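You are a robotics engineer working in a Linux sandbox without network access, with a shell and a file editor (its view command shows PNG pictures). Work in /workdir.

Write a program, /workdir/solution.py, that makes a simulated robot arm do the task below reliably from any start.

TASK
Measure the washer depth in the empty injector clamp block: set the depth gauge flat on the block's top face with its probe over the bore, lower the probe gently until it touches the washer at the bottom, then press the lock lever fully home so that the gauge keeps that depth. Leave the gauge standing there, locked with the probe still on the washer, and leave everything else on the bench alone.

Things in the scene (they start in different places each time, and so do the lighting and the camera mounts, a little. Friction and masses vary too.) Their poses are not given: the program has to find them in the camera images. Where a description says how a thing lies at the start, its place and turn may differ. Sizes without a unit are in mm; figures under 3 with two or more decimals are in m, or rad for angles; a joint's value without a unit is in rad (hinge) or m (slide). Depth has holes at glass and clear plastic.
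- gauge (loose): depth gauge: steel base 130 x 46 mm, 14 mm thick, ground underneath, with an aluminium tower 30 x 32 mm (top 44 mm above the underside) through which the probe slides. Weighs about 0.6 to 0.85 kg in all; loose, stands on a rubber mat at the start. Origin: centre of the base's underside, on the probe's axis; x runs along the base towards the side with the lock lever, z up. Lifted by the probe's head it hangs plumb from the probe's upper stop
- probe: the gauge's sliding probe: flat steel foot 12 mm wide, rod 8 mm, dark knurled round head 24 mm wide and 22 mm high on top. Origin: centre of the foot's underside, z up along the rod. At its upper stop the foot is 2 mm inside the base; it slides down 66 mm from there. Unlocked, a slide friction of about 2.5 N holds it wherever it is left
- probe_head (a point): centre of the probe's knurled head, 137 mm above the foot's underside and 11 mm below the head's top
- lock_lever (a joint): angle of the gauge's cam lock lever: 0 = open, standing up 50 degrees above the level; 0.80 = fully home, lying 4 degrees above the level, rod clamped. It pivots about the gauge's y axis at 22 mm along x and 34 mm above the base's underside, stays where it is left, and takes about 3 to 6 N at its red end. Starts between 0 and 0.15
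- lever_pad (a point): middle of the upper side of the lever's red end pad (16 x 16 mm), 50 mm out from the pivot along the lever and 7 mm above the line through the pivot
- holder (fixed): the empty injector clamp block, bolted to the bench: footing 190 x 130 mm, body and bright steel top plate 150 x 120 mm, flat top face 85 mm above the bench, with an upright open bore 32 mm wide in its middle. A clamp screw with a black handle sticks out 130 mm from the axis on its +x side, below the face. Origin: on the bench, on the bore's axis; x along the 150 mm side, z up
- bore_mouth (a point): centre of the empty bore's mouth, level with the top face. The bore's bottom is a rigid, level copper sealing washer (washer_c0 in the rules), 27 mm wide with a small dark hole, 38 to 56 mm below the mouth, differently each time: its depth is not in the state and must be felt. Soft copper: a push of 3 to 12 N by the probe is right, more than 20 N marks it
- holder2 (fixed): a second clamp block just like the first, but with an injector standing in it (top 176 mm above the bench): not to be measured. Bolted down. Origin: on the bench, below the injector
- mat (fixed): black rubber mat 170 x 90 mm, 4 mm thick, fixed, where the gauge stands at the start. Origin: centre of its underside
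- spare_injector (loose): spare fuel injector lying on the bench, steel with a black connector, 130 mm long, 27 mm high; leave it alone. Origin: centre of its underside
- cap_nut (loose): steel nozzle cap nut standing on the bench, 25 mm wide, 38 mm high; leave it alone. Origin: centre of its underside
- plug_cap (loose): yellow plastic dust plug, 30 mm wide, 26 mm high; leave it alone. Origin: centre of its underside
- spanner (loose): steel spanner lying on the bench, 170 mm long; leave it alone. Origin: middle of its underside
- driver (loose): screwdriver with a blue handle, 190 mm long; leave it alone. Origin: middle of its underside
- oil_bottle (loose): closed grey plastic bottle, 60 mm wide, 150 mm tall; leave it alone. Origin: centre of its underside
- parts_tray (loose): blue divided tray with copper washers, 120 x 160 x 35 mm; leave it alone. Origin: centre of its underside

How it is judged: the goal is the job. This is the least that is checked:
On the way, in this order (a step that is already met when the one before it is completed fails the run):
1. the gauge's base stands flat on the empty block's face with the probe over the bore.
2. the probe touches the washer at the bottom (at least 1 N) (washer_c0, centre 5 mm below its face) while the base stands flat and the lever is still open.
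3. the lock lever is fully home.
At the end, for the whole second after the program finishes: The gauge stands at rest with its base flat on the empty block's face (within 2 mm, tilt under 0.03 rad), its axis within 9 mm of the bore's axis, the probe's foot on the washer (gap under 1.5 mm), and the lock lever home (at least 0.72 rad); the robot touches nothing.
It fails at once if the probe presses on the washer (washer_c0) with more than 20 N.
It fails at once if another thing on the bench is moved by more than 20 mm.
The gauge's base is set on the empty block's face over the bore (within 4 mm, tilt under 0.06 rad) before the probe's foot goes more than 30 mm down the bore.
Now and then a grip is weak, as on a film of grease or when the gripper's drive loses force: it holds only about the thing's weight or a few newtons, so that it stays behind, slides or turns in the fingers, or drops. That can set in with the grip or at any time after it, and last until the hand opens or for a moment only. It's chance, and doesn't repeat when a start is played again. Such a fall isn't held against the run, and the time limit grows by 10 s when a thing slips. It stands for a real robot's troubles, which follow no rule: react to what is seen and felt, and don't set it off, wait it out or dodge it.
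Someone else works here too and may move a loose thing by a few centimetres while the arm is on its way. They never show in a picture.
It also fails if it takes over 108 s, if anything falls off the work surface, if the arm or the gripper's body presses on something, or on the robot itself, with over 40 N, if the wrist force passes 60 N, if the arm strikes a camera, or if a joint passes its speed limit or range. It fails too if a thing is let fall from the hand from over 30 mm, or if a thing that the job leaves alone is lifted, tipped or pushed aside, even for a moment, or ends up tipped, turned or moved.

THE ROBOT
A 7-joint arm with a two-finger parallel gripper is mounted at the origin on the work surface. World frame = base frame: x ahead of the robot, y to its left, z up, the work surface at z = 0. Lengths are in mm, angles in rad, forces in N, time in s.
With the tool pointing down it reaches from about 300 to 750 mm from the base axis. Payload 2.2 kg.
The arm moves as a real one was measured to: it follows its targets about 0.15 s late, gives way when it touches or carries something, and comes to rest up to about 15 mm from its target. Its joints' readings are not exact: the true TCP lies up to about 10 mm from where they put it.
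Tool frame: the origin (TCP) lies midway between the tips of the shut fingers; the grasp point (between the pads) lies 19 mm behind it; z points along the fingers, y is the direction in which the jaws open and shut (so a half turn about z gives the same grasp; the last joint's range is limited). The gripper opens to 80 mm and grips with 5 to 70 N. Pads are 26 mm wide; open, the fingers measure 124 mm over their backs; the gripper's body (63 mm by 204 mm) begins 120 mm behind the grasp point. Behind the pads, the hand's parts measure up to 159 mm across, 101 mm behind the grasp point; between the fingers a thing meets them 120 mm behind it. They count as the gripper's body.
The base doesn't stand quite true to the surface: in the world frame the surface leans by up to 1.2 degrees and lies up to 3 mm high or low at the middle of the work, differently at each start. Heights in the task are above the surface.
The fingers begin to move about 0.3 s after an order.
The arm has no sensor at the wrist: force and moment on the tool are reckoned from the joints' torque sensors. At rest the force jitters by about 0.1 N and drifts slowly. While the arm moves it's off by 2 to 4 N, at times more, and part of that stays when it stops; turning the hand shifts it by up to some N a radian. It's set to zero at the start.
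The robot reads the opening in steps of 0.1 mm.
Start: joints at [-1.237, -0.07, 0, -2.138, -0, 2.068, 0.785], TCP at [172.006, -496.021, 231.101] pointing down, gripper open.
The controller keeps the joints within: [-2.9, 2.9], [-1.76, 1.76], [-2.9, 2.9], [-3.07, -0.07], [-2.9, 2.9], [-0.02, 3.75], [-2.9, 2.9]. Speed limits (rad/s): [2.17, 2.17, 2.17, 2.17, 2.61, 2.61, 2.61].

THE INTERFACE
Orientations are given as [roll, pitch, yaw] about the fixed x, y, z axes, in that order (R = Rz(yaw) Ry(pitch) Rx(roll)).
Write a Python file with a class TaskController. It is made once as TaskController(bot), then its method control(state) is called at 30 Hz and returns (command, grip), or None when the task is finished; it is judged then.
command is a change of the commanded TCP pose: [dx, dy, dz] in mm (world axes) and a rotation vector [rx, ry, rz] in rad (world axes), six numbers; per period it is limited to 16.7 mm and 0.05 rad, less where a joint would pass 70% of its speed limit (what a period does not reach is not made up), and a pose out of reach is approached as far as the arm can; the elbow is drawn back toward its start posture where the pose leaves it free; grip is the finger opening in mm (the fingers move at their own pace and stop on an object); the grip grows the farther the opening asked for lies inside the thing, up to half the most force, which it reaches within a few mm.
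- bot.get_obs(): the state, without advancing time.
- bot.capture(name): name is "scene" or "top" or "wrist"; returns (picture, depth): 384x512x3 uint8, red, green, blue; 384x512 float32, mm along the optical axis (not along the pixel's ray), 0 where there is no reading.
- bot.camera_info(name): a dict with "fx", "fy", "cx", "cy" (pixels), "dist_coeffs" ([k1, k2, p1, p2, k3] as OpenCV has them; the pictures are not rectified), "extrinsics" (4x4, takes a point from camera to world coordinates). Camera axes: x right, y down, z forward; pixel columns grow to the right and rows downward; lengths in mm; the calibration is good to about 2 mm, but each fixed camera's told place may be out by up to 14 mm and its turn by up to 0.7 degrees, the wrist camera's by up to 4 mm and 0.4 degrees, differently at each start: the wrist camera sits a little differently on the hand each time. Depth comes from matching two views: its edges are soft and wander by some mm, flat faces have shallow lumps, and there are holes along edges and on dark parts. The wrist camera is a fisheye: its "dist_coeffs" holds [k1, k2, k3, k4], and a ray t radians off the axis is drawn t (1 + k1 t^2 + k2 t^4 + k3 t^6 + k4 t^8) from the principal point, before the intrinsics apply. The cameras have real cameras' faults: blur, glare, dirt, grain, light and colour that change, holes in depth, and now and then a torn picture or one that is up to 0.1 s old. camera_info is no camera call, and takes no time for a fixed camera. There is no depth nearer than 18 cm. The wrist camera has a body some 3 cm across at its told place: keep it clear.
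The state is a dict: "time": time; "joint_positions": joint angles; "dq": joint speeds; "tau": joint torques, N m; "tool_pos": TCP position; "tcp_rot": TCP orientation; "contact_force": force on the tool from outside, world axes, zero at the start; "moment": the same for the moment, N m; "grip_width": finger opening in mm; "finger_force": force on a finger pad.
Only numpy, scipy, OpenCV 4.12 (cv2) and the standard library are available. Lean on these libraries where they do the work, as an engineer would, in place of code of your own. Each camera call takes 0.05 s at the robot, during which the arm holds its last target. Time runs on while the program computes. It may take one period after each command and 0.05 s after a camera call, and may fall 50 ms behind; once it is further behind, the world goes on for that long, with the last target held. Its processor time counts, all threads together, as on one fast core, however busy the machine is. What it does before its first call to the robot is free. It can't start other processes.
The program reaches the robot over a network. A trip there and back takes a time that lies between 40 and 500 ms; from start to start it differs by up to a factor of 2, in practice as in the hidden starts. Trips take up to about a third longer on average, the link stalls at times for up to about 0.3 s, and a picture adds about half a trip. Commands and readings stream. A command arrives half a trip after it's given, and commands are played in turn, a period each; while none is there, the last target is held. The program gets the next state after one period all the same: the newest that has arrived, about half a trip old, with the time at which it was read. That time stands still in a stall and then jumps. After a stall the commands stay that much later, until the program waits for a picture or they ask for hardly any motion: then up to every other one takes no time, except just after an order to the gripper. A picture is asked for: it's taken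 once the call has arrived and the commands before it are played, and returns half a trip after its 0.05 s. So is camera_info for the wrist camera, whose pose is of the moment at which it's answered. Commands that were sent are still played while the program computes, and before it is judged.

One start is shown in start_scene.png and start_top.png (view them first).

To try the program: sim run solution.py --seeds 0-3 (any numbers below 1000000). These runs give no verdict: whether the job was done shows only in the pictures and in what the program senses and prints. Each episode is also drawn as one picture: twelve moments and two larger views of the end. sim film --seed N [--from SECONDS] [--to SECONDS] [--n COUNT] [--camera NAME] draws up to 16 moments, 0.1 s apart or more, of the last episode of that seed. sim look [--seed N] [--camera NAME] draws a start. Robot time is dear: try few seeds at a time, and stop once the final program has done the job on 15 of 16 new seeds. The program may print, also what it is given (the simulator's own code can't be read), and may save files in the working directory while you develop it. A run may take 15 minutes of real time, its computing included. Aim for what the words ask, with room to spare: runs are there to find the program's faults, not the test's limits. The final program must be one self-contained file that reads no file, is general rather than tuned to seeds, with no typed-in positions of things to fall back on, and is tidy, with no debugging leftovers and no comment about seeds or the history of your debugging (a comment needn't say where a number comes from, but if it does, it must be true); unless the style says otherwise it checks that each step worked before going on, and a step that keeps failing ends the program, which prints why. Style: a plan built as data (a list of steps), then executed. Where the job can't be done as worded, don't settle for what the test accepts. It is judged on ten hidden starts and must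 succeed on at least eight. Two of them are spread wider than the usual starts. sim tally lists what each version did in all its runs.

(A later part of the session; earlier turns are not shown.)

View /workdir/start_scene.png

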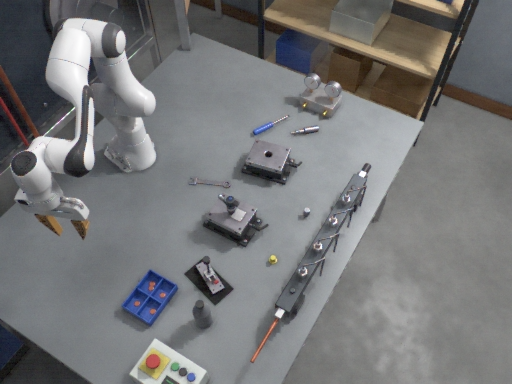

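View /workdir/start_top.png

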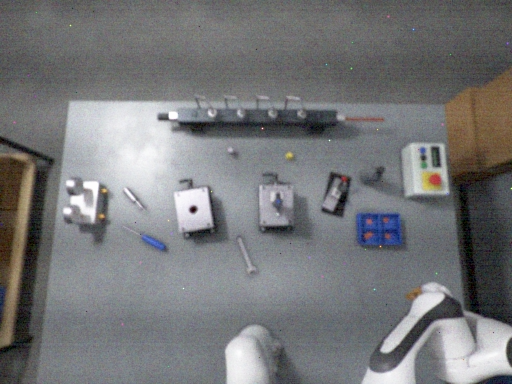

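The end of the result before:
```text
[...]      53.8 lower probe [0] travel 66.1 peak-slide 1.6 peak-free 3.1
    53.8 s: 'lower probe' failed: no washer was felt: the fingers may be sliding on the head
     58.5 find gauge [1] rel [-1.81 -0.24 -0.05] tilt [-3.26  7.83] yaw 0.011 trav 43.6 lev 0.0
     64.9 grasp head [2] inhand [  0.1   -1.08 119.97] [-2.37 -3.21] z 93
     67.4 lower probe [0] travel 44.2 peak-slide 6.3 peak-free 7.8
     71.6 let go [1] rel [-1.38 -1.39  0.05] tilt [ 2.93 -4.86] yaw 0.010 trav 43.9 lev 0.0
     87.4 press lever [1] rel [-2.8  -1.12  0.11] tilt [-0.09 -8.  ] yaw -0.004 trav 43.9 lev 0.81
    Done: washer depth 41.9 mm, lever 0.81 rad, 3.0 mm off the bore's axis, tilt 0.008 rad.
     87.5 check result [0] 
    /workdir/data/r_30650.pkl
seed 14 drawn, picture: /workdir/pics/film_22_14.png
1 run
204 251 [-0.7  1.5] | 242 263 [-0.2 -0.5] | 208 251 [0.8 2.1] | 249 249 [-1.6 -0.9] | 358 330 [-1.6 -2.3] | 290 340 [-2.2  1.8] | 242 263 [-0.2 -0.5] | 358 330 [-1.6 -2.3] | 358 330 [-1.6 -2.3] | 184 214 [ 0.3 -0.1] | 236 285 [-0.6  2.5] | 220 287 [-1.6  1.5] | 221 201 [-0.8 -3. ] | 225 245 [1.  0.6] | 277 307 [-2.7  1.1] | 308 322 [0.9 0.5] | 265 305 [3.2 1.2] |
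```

```bash
cd /workdir; sed -n 1,150p solution.py; awk 'length>115' solution.py; sim run solution.py --seeds 100-107
```

```text
"""Measure the washer depth in the empty injector clamp block with the depth gauge.

The gauge is carried by its probe head, set on the block, and the same grip then lowers the
probe until the washer is felt. The shut fingertips press the lock lever home.
The job is the list PLAN at the end of the file; TaskController executes it.
Lengths are in mm, angles in rad, forces in N. Poses are 4x4 matrices.
"""
from collections import Counter, deque
from dataclasses import dataclass
from typing import Callable, Optional

import cv2
import numpy as np
from numpy.linalg import inv, norm
from scipy.optimize import least_squares
from scipy.spatial.transform import Rotation

PERIOD = 1 / 30
REACH = (260.0, 790.0)            # things are looked for at these distances from the base axis

# The block
FACE_HEIGHT = 85.0
FACE_HALF = (75.0, 60.0)
WASHER_DEPTHS = (38.0, 56.0)

# The gauge, in its own frame, with the probe at its upper stop
BASE_HALF = (65.0, 23.0)
BASE_TOP = 14.0
TOWER_TOP = 44.0
FOOT_INSET = 2.0
HEAD_CENTRE = 139.0
HEAD_TOP = 150.0
SLIDE_FRICTION = 2.5
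PIVOT = np.array([22.0, 0.0, 34.0])
LEVER_OPEN_SLOPE = np.radians(50)
LEVER_HOME = 0.80
PAD_MIDDLE, PAD_END, PAD_RISE = 50.0, 57.0, 7.0

# The hand
OPEN, FIRM_GRIP, LIGHT_GRIP, SHUT = 80.0, 10.0, 21.0, 0.0
GRASP_DEPTH = 21.0                # how far the fingertips reach past the head's centre
GRASP_TOLERANCE = (4.5, 3.0, 4.0)  # along the tool's axes
LOOK_HEIGHT = 235.0               # TCP height for looking and travelling, over everything on the bench
CARRY_CLEARANCE = 30.0
SAG = 10.0                        # the arm gives way by about this under the gauge's weight
UNLOADING_DRAW = 1.0              # and draws the base toward itself by this as the weight comes off
HOVER = 18.0                      # the base's height over the face for the first look there
VIEW_SETBACK = 50.0               # the wrist camera sits ahead of the TCP
FINGER_RANGE = 205.0              # wrist depths under this are the fingers' own
FEEL_SPEED = 4.5                  # mm/s where a stop may come; the link's delay then adds little force
STOP_FORCE = 4.0                  # a rise by this much over the sliding force is a stop
BUMP_FORCE = 27.0
FINGERS_DOWN = np.diag([1.0, -1.0, -1.0, 1.0])

# What counts as done
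SET_OFFSET = 3.0                  # gauge axis to bore axis when setting down
RELEASED_OFFSET = 4.0             # once the hand has let go
LOCKED_OFFSET = 6.0               # once the lever is home
FLAT_TILT = 0.025
FLAT_GAP = 2.0
LOCKED_ANGLE = 0.765


class StepFailed(Exception):
    """A step did not achieve what it should."""


class GripLost(StepFailed):
    """The gauge has left the fingers."""


# ---------------------------------------------------------------------------- geometry

def pose(rotation, position):
    result = np.eye(4)
    result[:3, :3], result[:3, 3] = rotation, position
    return result


def shift(x=0.0, y=0.0, z=0.0):
    return pose(np.eye(3), (x, y, z))


def turn(rotvec):
    return pose(Rotation.from_rotvec(rotvec).as_matrix(), 0.0)


def apply(transform, points):
    return np.asarray(points) @ transform[:3, :3].T + transform[:3, 3]


def rotvec_between(start, end):
    return Rotation.from_matrix(end[:3, :3] @ start[:3, :3].T).as_rotvec()


def frame(origin, z_axis, x_hint):
    """The pose at origin with this z axis, and its x axis as near to x_hint as can be."""
    z = z_axis / norm(z_axis)
    x = x_hint - z * (x_hint @ z)
    x = x / norm(x)
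    return pose(np.column_stack([x, np.cross(z, x), z]), origin)


def tilt(transform, up=(0.0, 0.0, 1.0)):
    return float(np.arccos(np.clip(transform[:3, 2] @ up, -1, 1)))


def facing_out(transform):
    """The pose or its half turn about z, whichever has x pointing away from the robot."""
    outward = transform[:2, 0] @ transform[:2, 3] > 0
    return transform if outward else transform @ turn((0, 0, np.pi))


def hand_at(place):
    """The tool pose at place with the fingers against its z axis and the jaws along its y."""
    return facing_out(place) @ FINGERS_DOWN


def between(start, end, share):
    """The pose part of the way from start to end, on an arc about the robot's base."""
    a, b = [np.array([np.hypot(x, y), np.arctan2(y, x), z]) for x, y, z in (start[:3, 3], end[:3, 3])]
    radius, bearing, height = a + (b - a) * share
    first, last = turn((0, 0, bearing - a[1])) @ start, turn((0, 0, bearing - b[1])) @ end
    return pose((turn(rotvec_between(first, last) * share) @ first)[:3, :3],
                (radius * np.cos(bearing), radius * np.sin(bearing), height))


def lever_point(angle, along):
    """A point of the lever pad's upper side, in the gauge's frame."""
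    slope = LEVER_OPEN_SLOPE - np.asarray(angle)
    x = along * np.cos(slope) - PAD_RISE * np.sin(slope)
    z = along * np.sin(slope) + PAD_RISE * np.cos(slope)
    return PIVOT + np.stack([x, np.zeros_like(x), z], axis=-1)


def fit_plane(points):
    """A frame on the roughly level plane through the points, outliers trimmed."""
    design = np.column_stack([points[:, :2], np.ones(len(points))])
    keep = np.ones(len(points), bool)
    for _ in range(5):
        coeffs = np.linalg.lstsq(design[keep], points[keep, 2], rcond=None)[0]
        error = np.abs(design @ coeffs - points[:, 2])
        keep = error <= max(3 * np.median(error[keep]), 0.8)
    return frame((0, 0, coeffs[2]), np.array([-coeffs[0], -coeffs[1], 1]), np.array([1.0, 0, 0]))


# ---------------------------------------------------------------------------- seeing

class Camera:
    """Turns a camera's pictures into those of an ideal pinhole camera."""
seed 100: ran (58.7 s, 0.72 s of it while the program computed)
  peaks (forces smoothed over 0.04 s; joint_speed as a share of its limit): {'wrist_N': 9.25, 'joint_speed': 0.23}
  printed:
    Done: washer depth 46.9 mm, lever 0.81 rad, 1.0 mm off the bore's axis, tilt 0.003 rad.
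seed 101: ran (60.49 s, 0.6 s of it while the program computed)
  peaks (forces smoothed over 0.04 s; joint_speed as a share of its limit): {'wrist_N': 9.4, 'joint_speed': 0.44}
  printed:
    Done: washer depth 46.1 mm, lever 0.81 rad, 0.2 mm off the bore's axis, tilt 0.005 rad.
seed 102: ran (57.68 s, 0.51 s of it while the program computed)
  peaks (forces smoothed over 0.04 s; joint_speed as a share of its limit): {'wrist_N': 8.57, 'joint_speed': 0.43}
  printed:
    Done: washer depth 38.0 mm, lever 0.80 rad, 0.7 mm off the bore's axis, tilt 0.001 rad.
seed 103: ran (60.8 s, 0.53 s of it while the program computed)
  peaks (forces smoothed over 0.04 s; joint_speed as a share of its limit): {'wrist_N': 9.92, 'joint_speed': 0.32}
  printed:
    Done: washer depth 54.4 mm, lever 0.80 rad, 1.6 mm off the bore's axis, tilt 0.002 rad.
seed 104: ran (65.59 s, 0.49 s of it while the program computed)
  peaks (forces smoothed over 0.04 s; joint_speed as a share of its limit): {'wrist_N': 9.62, 'joint_speed': 0.31}
  printed:
    Done: washer depth 49.9 mm, lever 0.82 rad, 1.9 mm off the bore's axis, tilt 0.001 rad.
seed 105: ran (54.45 s, 0.58 s of it while the program computed)
  peaks (forces smoothed over 0.04 s; joint_speed as a share of its limit): {'wrist_N': 9.19, 'joint_speed': 0.42}
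  printed:
    Done: washer depth 47.0 mm, lever 0.80 rad, 3.0 mm off the bore's axis, tilt 0.001 rad.
seed 106: ran (57.51 s, 0.6 s of it while the program computed)
  peaks (forces smoothed over 0.04 s; joint_speed as a share of its limit): {'wrist_N': 8.2, 'joint_speed': 0.4}
  printed:
    Done: washer depth 53.8 mm, lever 0.81 rad, 2.7 mm off the bore's axis, tilt 0.003 rad.
seed 107: ran (62.45 s, 0.53 s of it while the program computed)
  peaks (forces smoothed over 0.04 s; joint_speed as a share of its limit): {'wrist_N': 10.13, 'joint_speed': 0.45}
  printed:
    Done: washer depth 43.5 mm, lever 0.81 rad, 1.3 mm off the bore's axis, tilt 0.000 rad.
seed 100 drawn, picture: /workdir/pics/film_31_100.png
seed 101 drawn, picture: /workdir/pics/film_31_101.png
seed 102 drawn, picture: /workdir/pics/film_31_102.png
seed 103 drawn, picture: /workdir/pics/film_31_103.png
seed 104 drawn, picture: /workdir/pics/film_31_104.png
seed 105 drawn, picture: /workdir/pics/film_31_105.png
seed 106 drawn, picture: /workdir/pics/film_31_106.png
seed 107 drawn, picture: /workdir/pics/film_31_107.png
8 run
```

```bash
cd /workdir; sim run solution.py --seeds 108-115
```

```text
seed 108: ran (58.18 s, 0.57 s of it while the program computed)
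  peaks (forces smoothed over 0.04 s; joint_speed as a share of its limit): {'wrist_N': 9.6, 'joint_speed': 0.31}
  printed:
    Done: washer depth 53.0 mm, lever 0.81 rad, 1.5 mm off the bore's axis, tilt 0.004 rad.
seed 109: ran (56.33 s, 0.62 s of it while the program computed)
  peaks (forces smoothed over 0.04 s; joint_speed as a share of its limit): {'wrist_N': 8.56, 'joint_speed': 0.38}
  printed:
    Done: washer depth 38.9 mm, lever 0.81 rad, 2.1 mm off the bore's axis, tilt 0.004 rad.
seed 110: ran (61.8 s, 0.67 s of it while the program computed)
  peaks (forces smoothed over 0.04 s; joint_speed as a share of its limit): {'wrist_N': 9.43, 'joint_speed': 0.26}
  printed:
    Done: washer depth 50.8 mm, lever 0.80 rad, 2.6 mm off the bore's axis, tilt 0.002 rad.
seed 111: ran (57.94 s, 0.45 s of it while the program computed)
  peaks (forces smoothed over 0.04 s; joint_speed as a share of its limit): {'wrist_N': 8.51, 'joint_speed': 0.36}
  printed:
    Done: washer depth 53.4 mm, lever 0.81 rad, 2.1 mm off the bore's axis, tilt 0.000 rad.
seed 112: ran (53.88 s, 0.57 s of it while the program computed)
  peaks (forces smoothed over 0.04 s; joint_speed as a share of its limit): {'wrist_N': 8.49, 'joint_speed': 0.33}
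  printed:
    Done: washer depth 40.5 mm, lever 0.81 rad, 2.5 mm off the bore's axis, tilt 0.007 rad.
seed 113: ran (73.85 s, 0.86 s of it while the program computed)
  peaks (forces smoothed over 0.04 s; joint_speed as a share of its limit): {'wrist_N': 9.27, 'joint_speed': 0.4}
  printed:
    32.0 s: 'set gauge down' failed: the gauge is 3.2 mm off the bore
    Done: washer depth 51.1 mm, lever 0.81 rad, 1.6 mm off the bore's axis, tilt 0.004 rad.
seed 114: ran (52.39 s, 0.41 s of it while the program computed)
  peaks (forces smoothed over 0.04 s; joint_speed as a share of its limit): {'wrist_N': 8.85, 'joint_speed': 0.41}
  printed:
    Done: washer depth 41.2 mm, lever 0.81 rad, 1.4 mm off the bore's axis, tilt 0.001 rad.
seed 115: ran (60.48 s, 0.67 s of it while the program computed)
  peaks (forces smoothed over 0.04 s; joint_speed as a share of its limit): {'wrist_N': 9.06, 'joint_speed': 0.43}
  printed:
    Done: washer depth 49.0 mm, lever 0.81 rad, 1.5 mm off the bore's axis, tilt 0.003 rad.
seed 108 drawn, picture: /workdir/pics/film_39_108.png
seed 109 drawn, picture: /workdir/pics/film_39_109.png
seed 110 drawn, picture: /workdir/pics/film_39_110.png
seed 111 drawn, picture: /workdir/pics/film_39_111.png
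seed 112 drawn, picture: /workdir/pics/film_39_112.png
seed 113 drawn, picture: /workdir/pics/film_39_113.png
seed 114 drawn, picture: /workdir/pics/film_39_114.png
seed 115 drawn, picture: /workdir/pics/film_39_115.png
8 run
```

```bash
cd /workdir; python3 -c "
import cv2,glob,numpy as np
fs=sorted(glob.glob('pics/film_3[19]_1??.png')); ims=[cv2.resize(cv2.imread(f)[675:1035,60:540],(440,330)) for f in fs]
cv2.imwrite('pics/ends.png',np.vstack([np.hstack(ims[i:i+4]) for i in range(0,16,4)]))"; sim tally; rm -rf __pycache__
```

View /workdir/pics/ends.png

```text
version 1, dev/explore1.py: 4 runs, on seeds 0-3; peak wrist force 3 N, highest fall 0 mm, largest shift of a thing to be left alone 0 mm
version 2, dev/explore2.py: 2 runs, on seeds 0-1; peak wrist force 22 N, highest fall 0 mm, largest shift of a thing to be left alone 0 mm
version 3, dev/logged.py: 4 runs, on seeds 2-5; peak wrist force 10 N, highest fall 0 mm, largest shift of a thing to be left alone 0 mm
version 4, dev/logged.py: 6 runs, on seeds 6-11; peak wrist force 9 N, highest fall 0 mm, largest shift of a thing to be left alone 0 mm
version 5, dev/logged.py: 1 runs, on seeds 7; peak wrist force 10 N, highest fall 79 mm, largest shift of a thing to be left alone 0 mm
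version 6, dev/logged.py: 1 runs, on seeds 10; peak wrist force 10 N, highest fall 29 mm, largest shift of a thing to be left alone 0 mm
version 7, dev/logged.py: 2 runs, on seeds 10,12; peak wrist force 10 N, highest fall 36 mm, largest shift of a thing to be left alone 0 mm
version 8, dev/logged.py: 1 runs, on seeds 13; peak wrist force 10 N, highest fall 15 mm, largest shift of a thing to be left alone 0 mm
version 9, dev/logged.py: 1 runs, on seeds 15; peak wrist force 10 N, highest fall 0 mm, largest shift of a thing to be left alone 0 mm
version 10, dev/logged.py: 1 runs, on seeds 14; peak wrist force 9 N, highest fall 0 mm, largest shift of a thing to be left alone 0 mm
version 11, solution.py as it stands: 16 runs, on seeds 100-115; peak wrist force 10 N, highest fall 0 mm, largest shift of a thing to be left alone 0 mm
```

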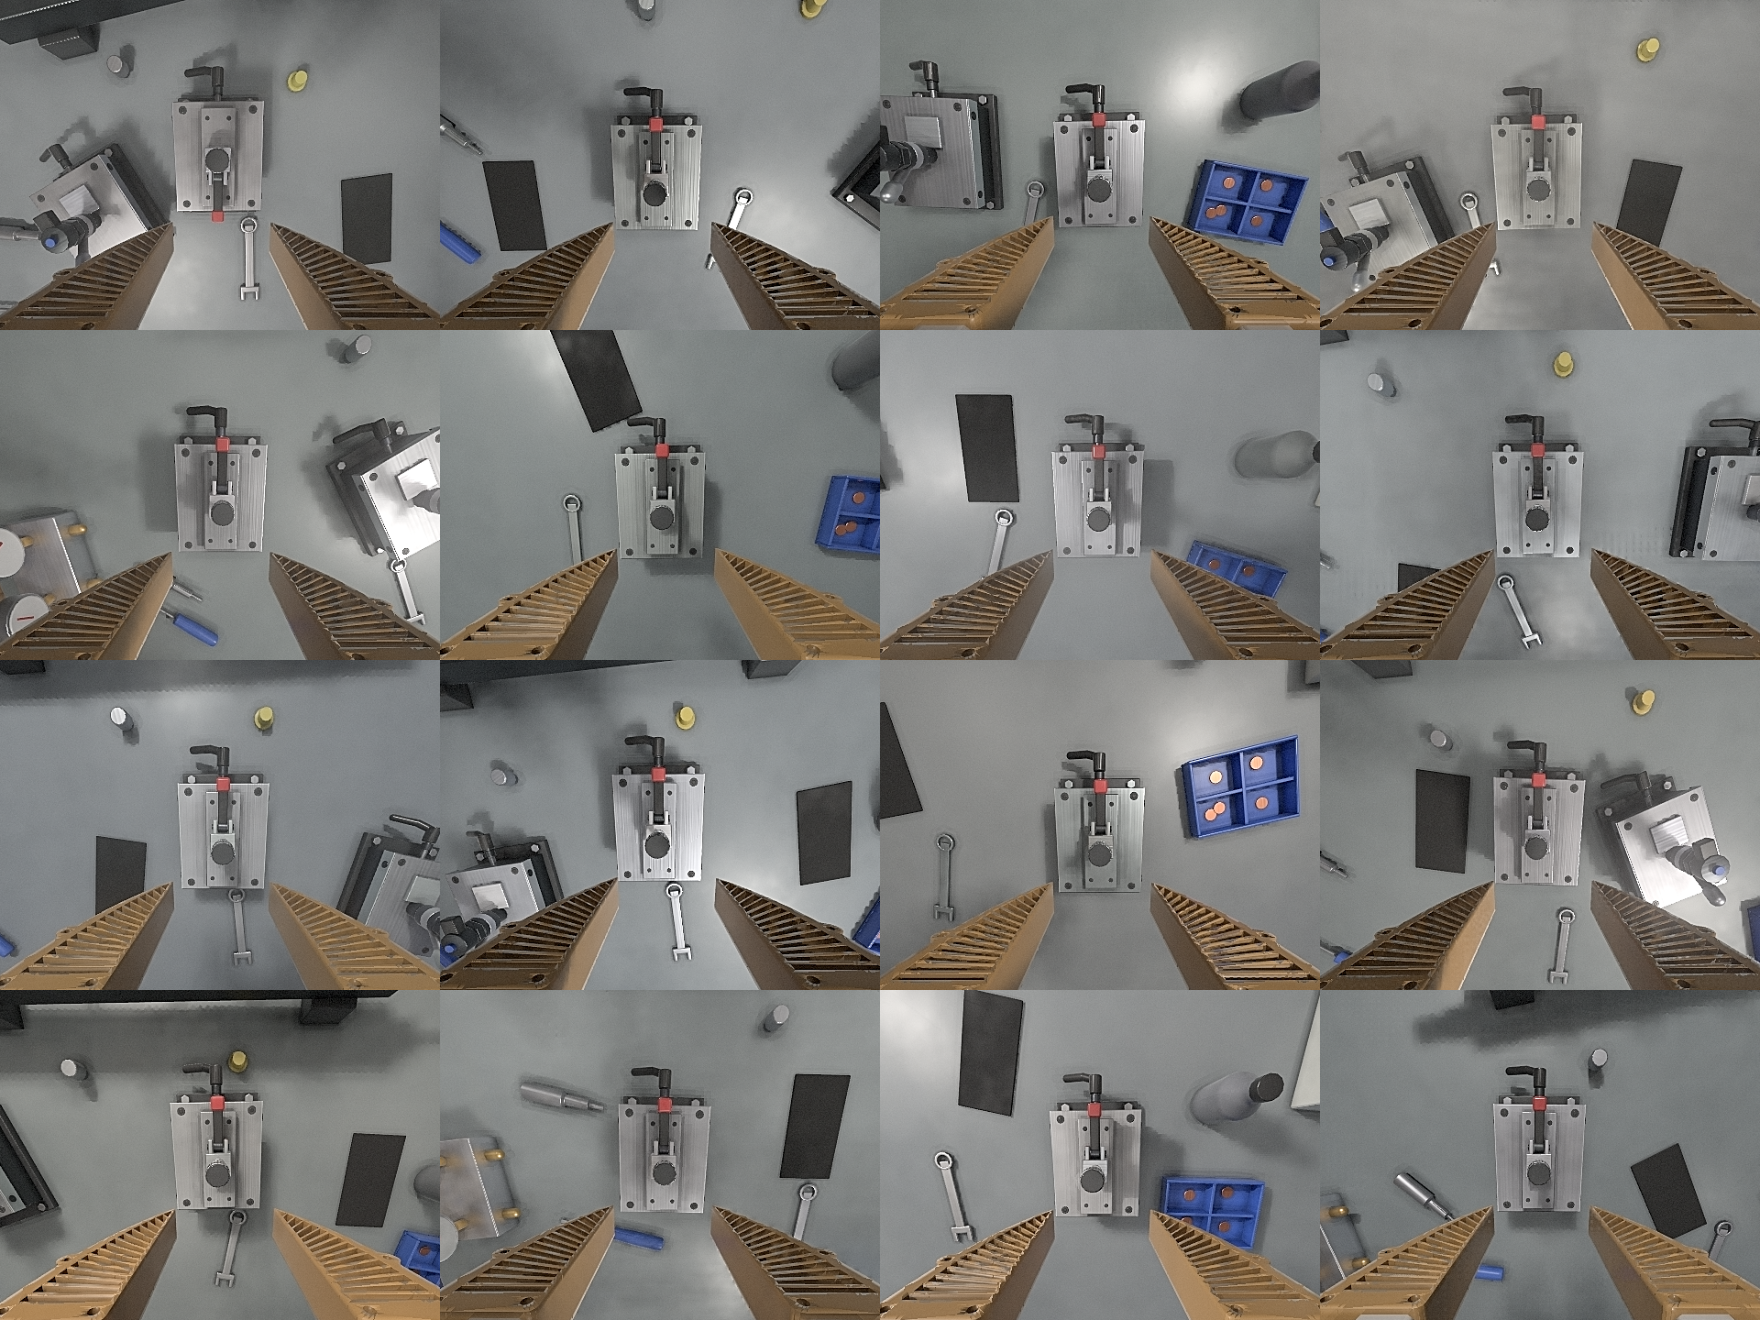

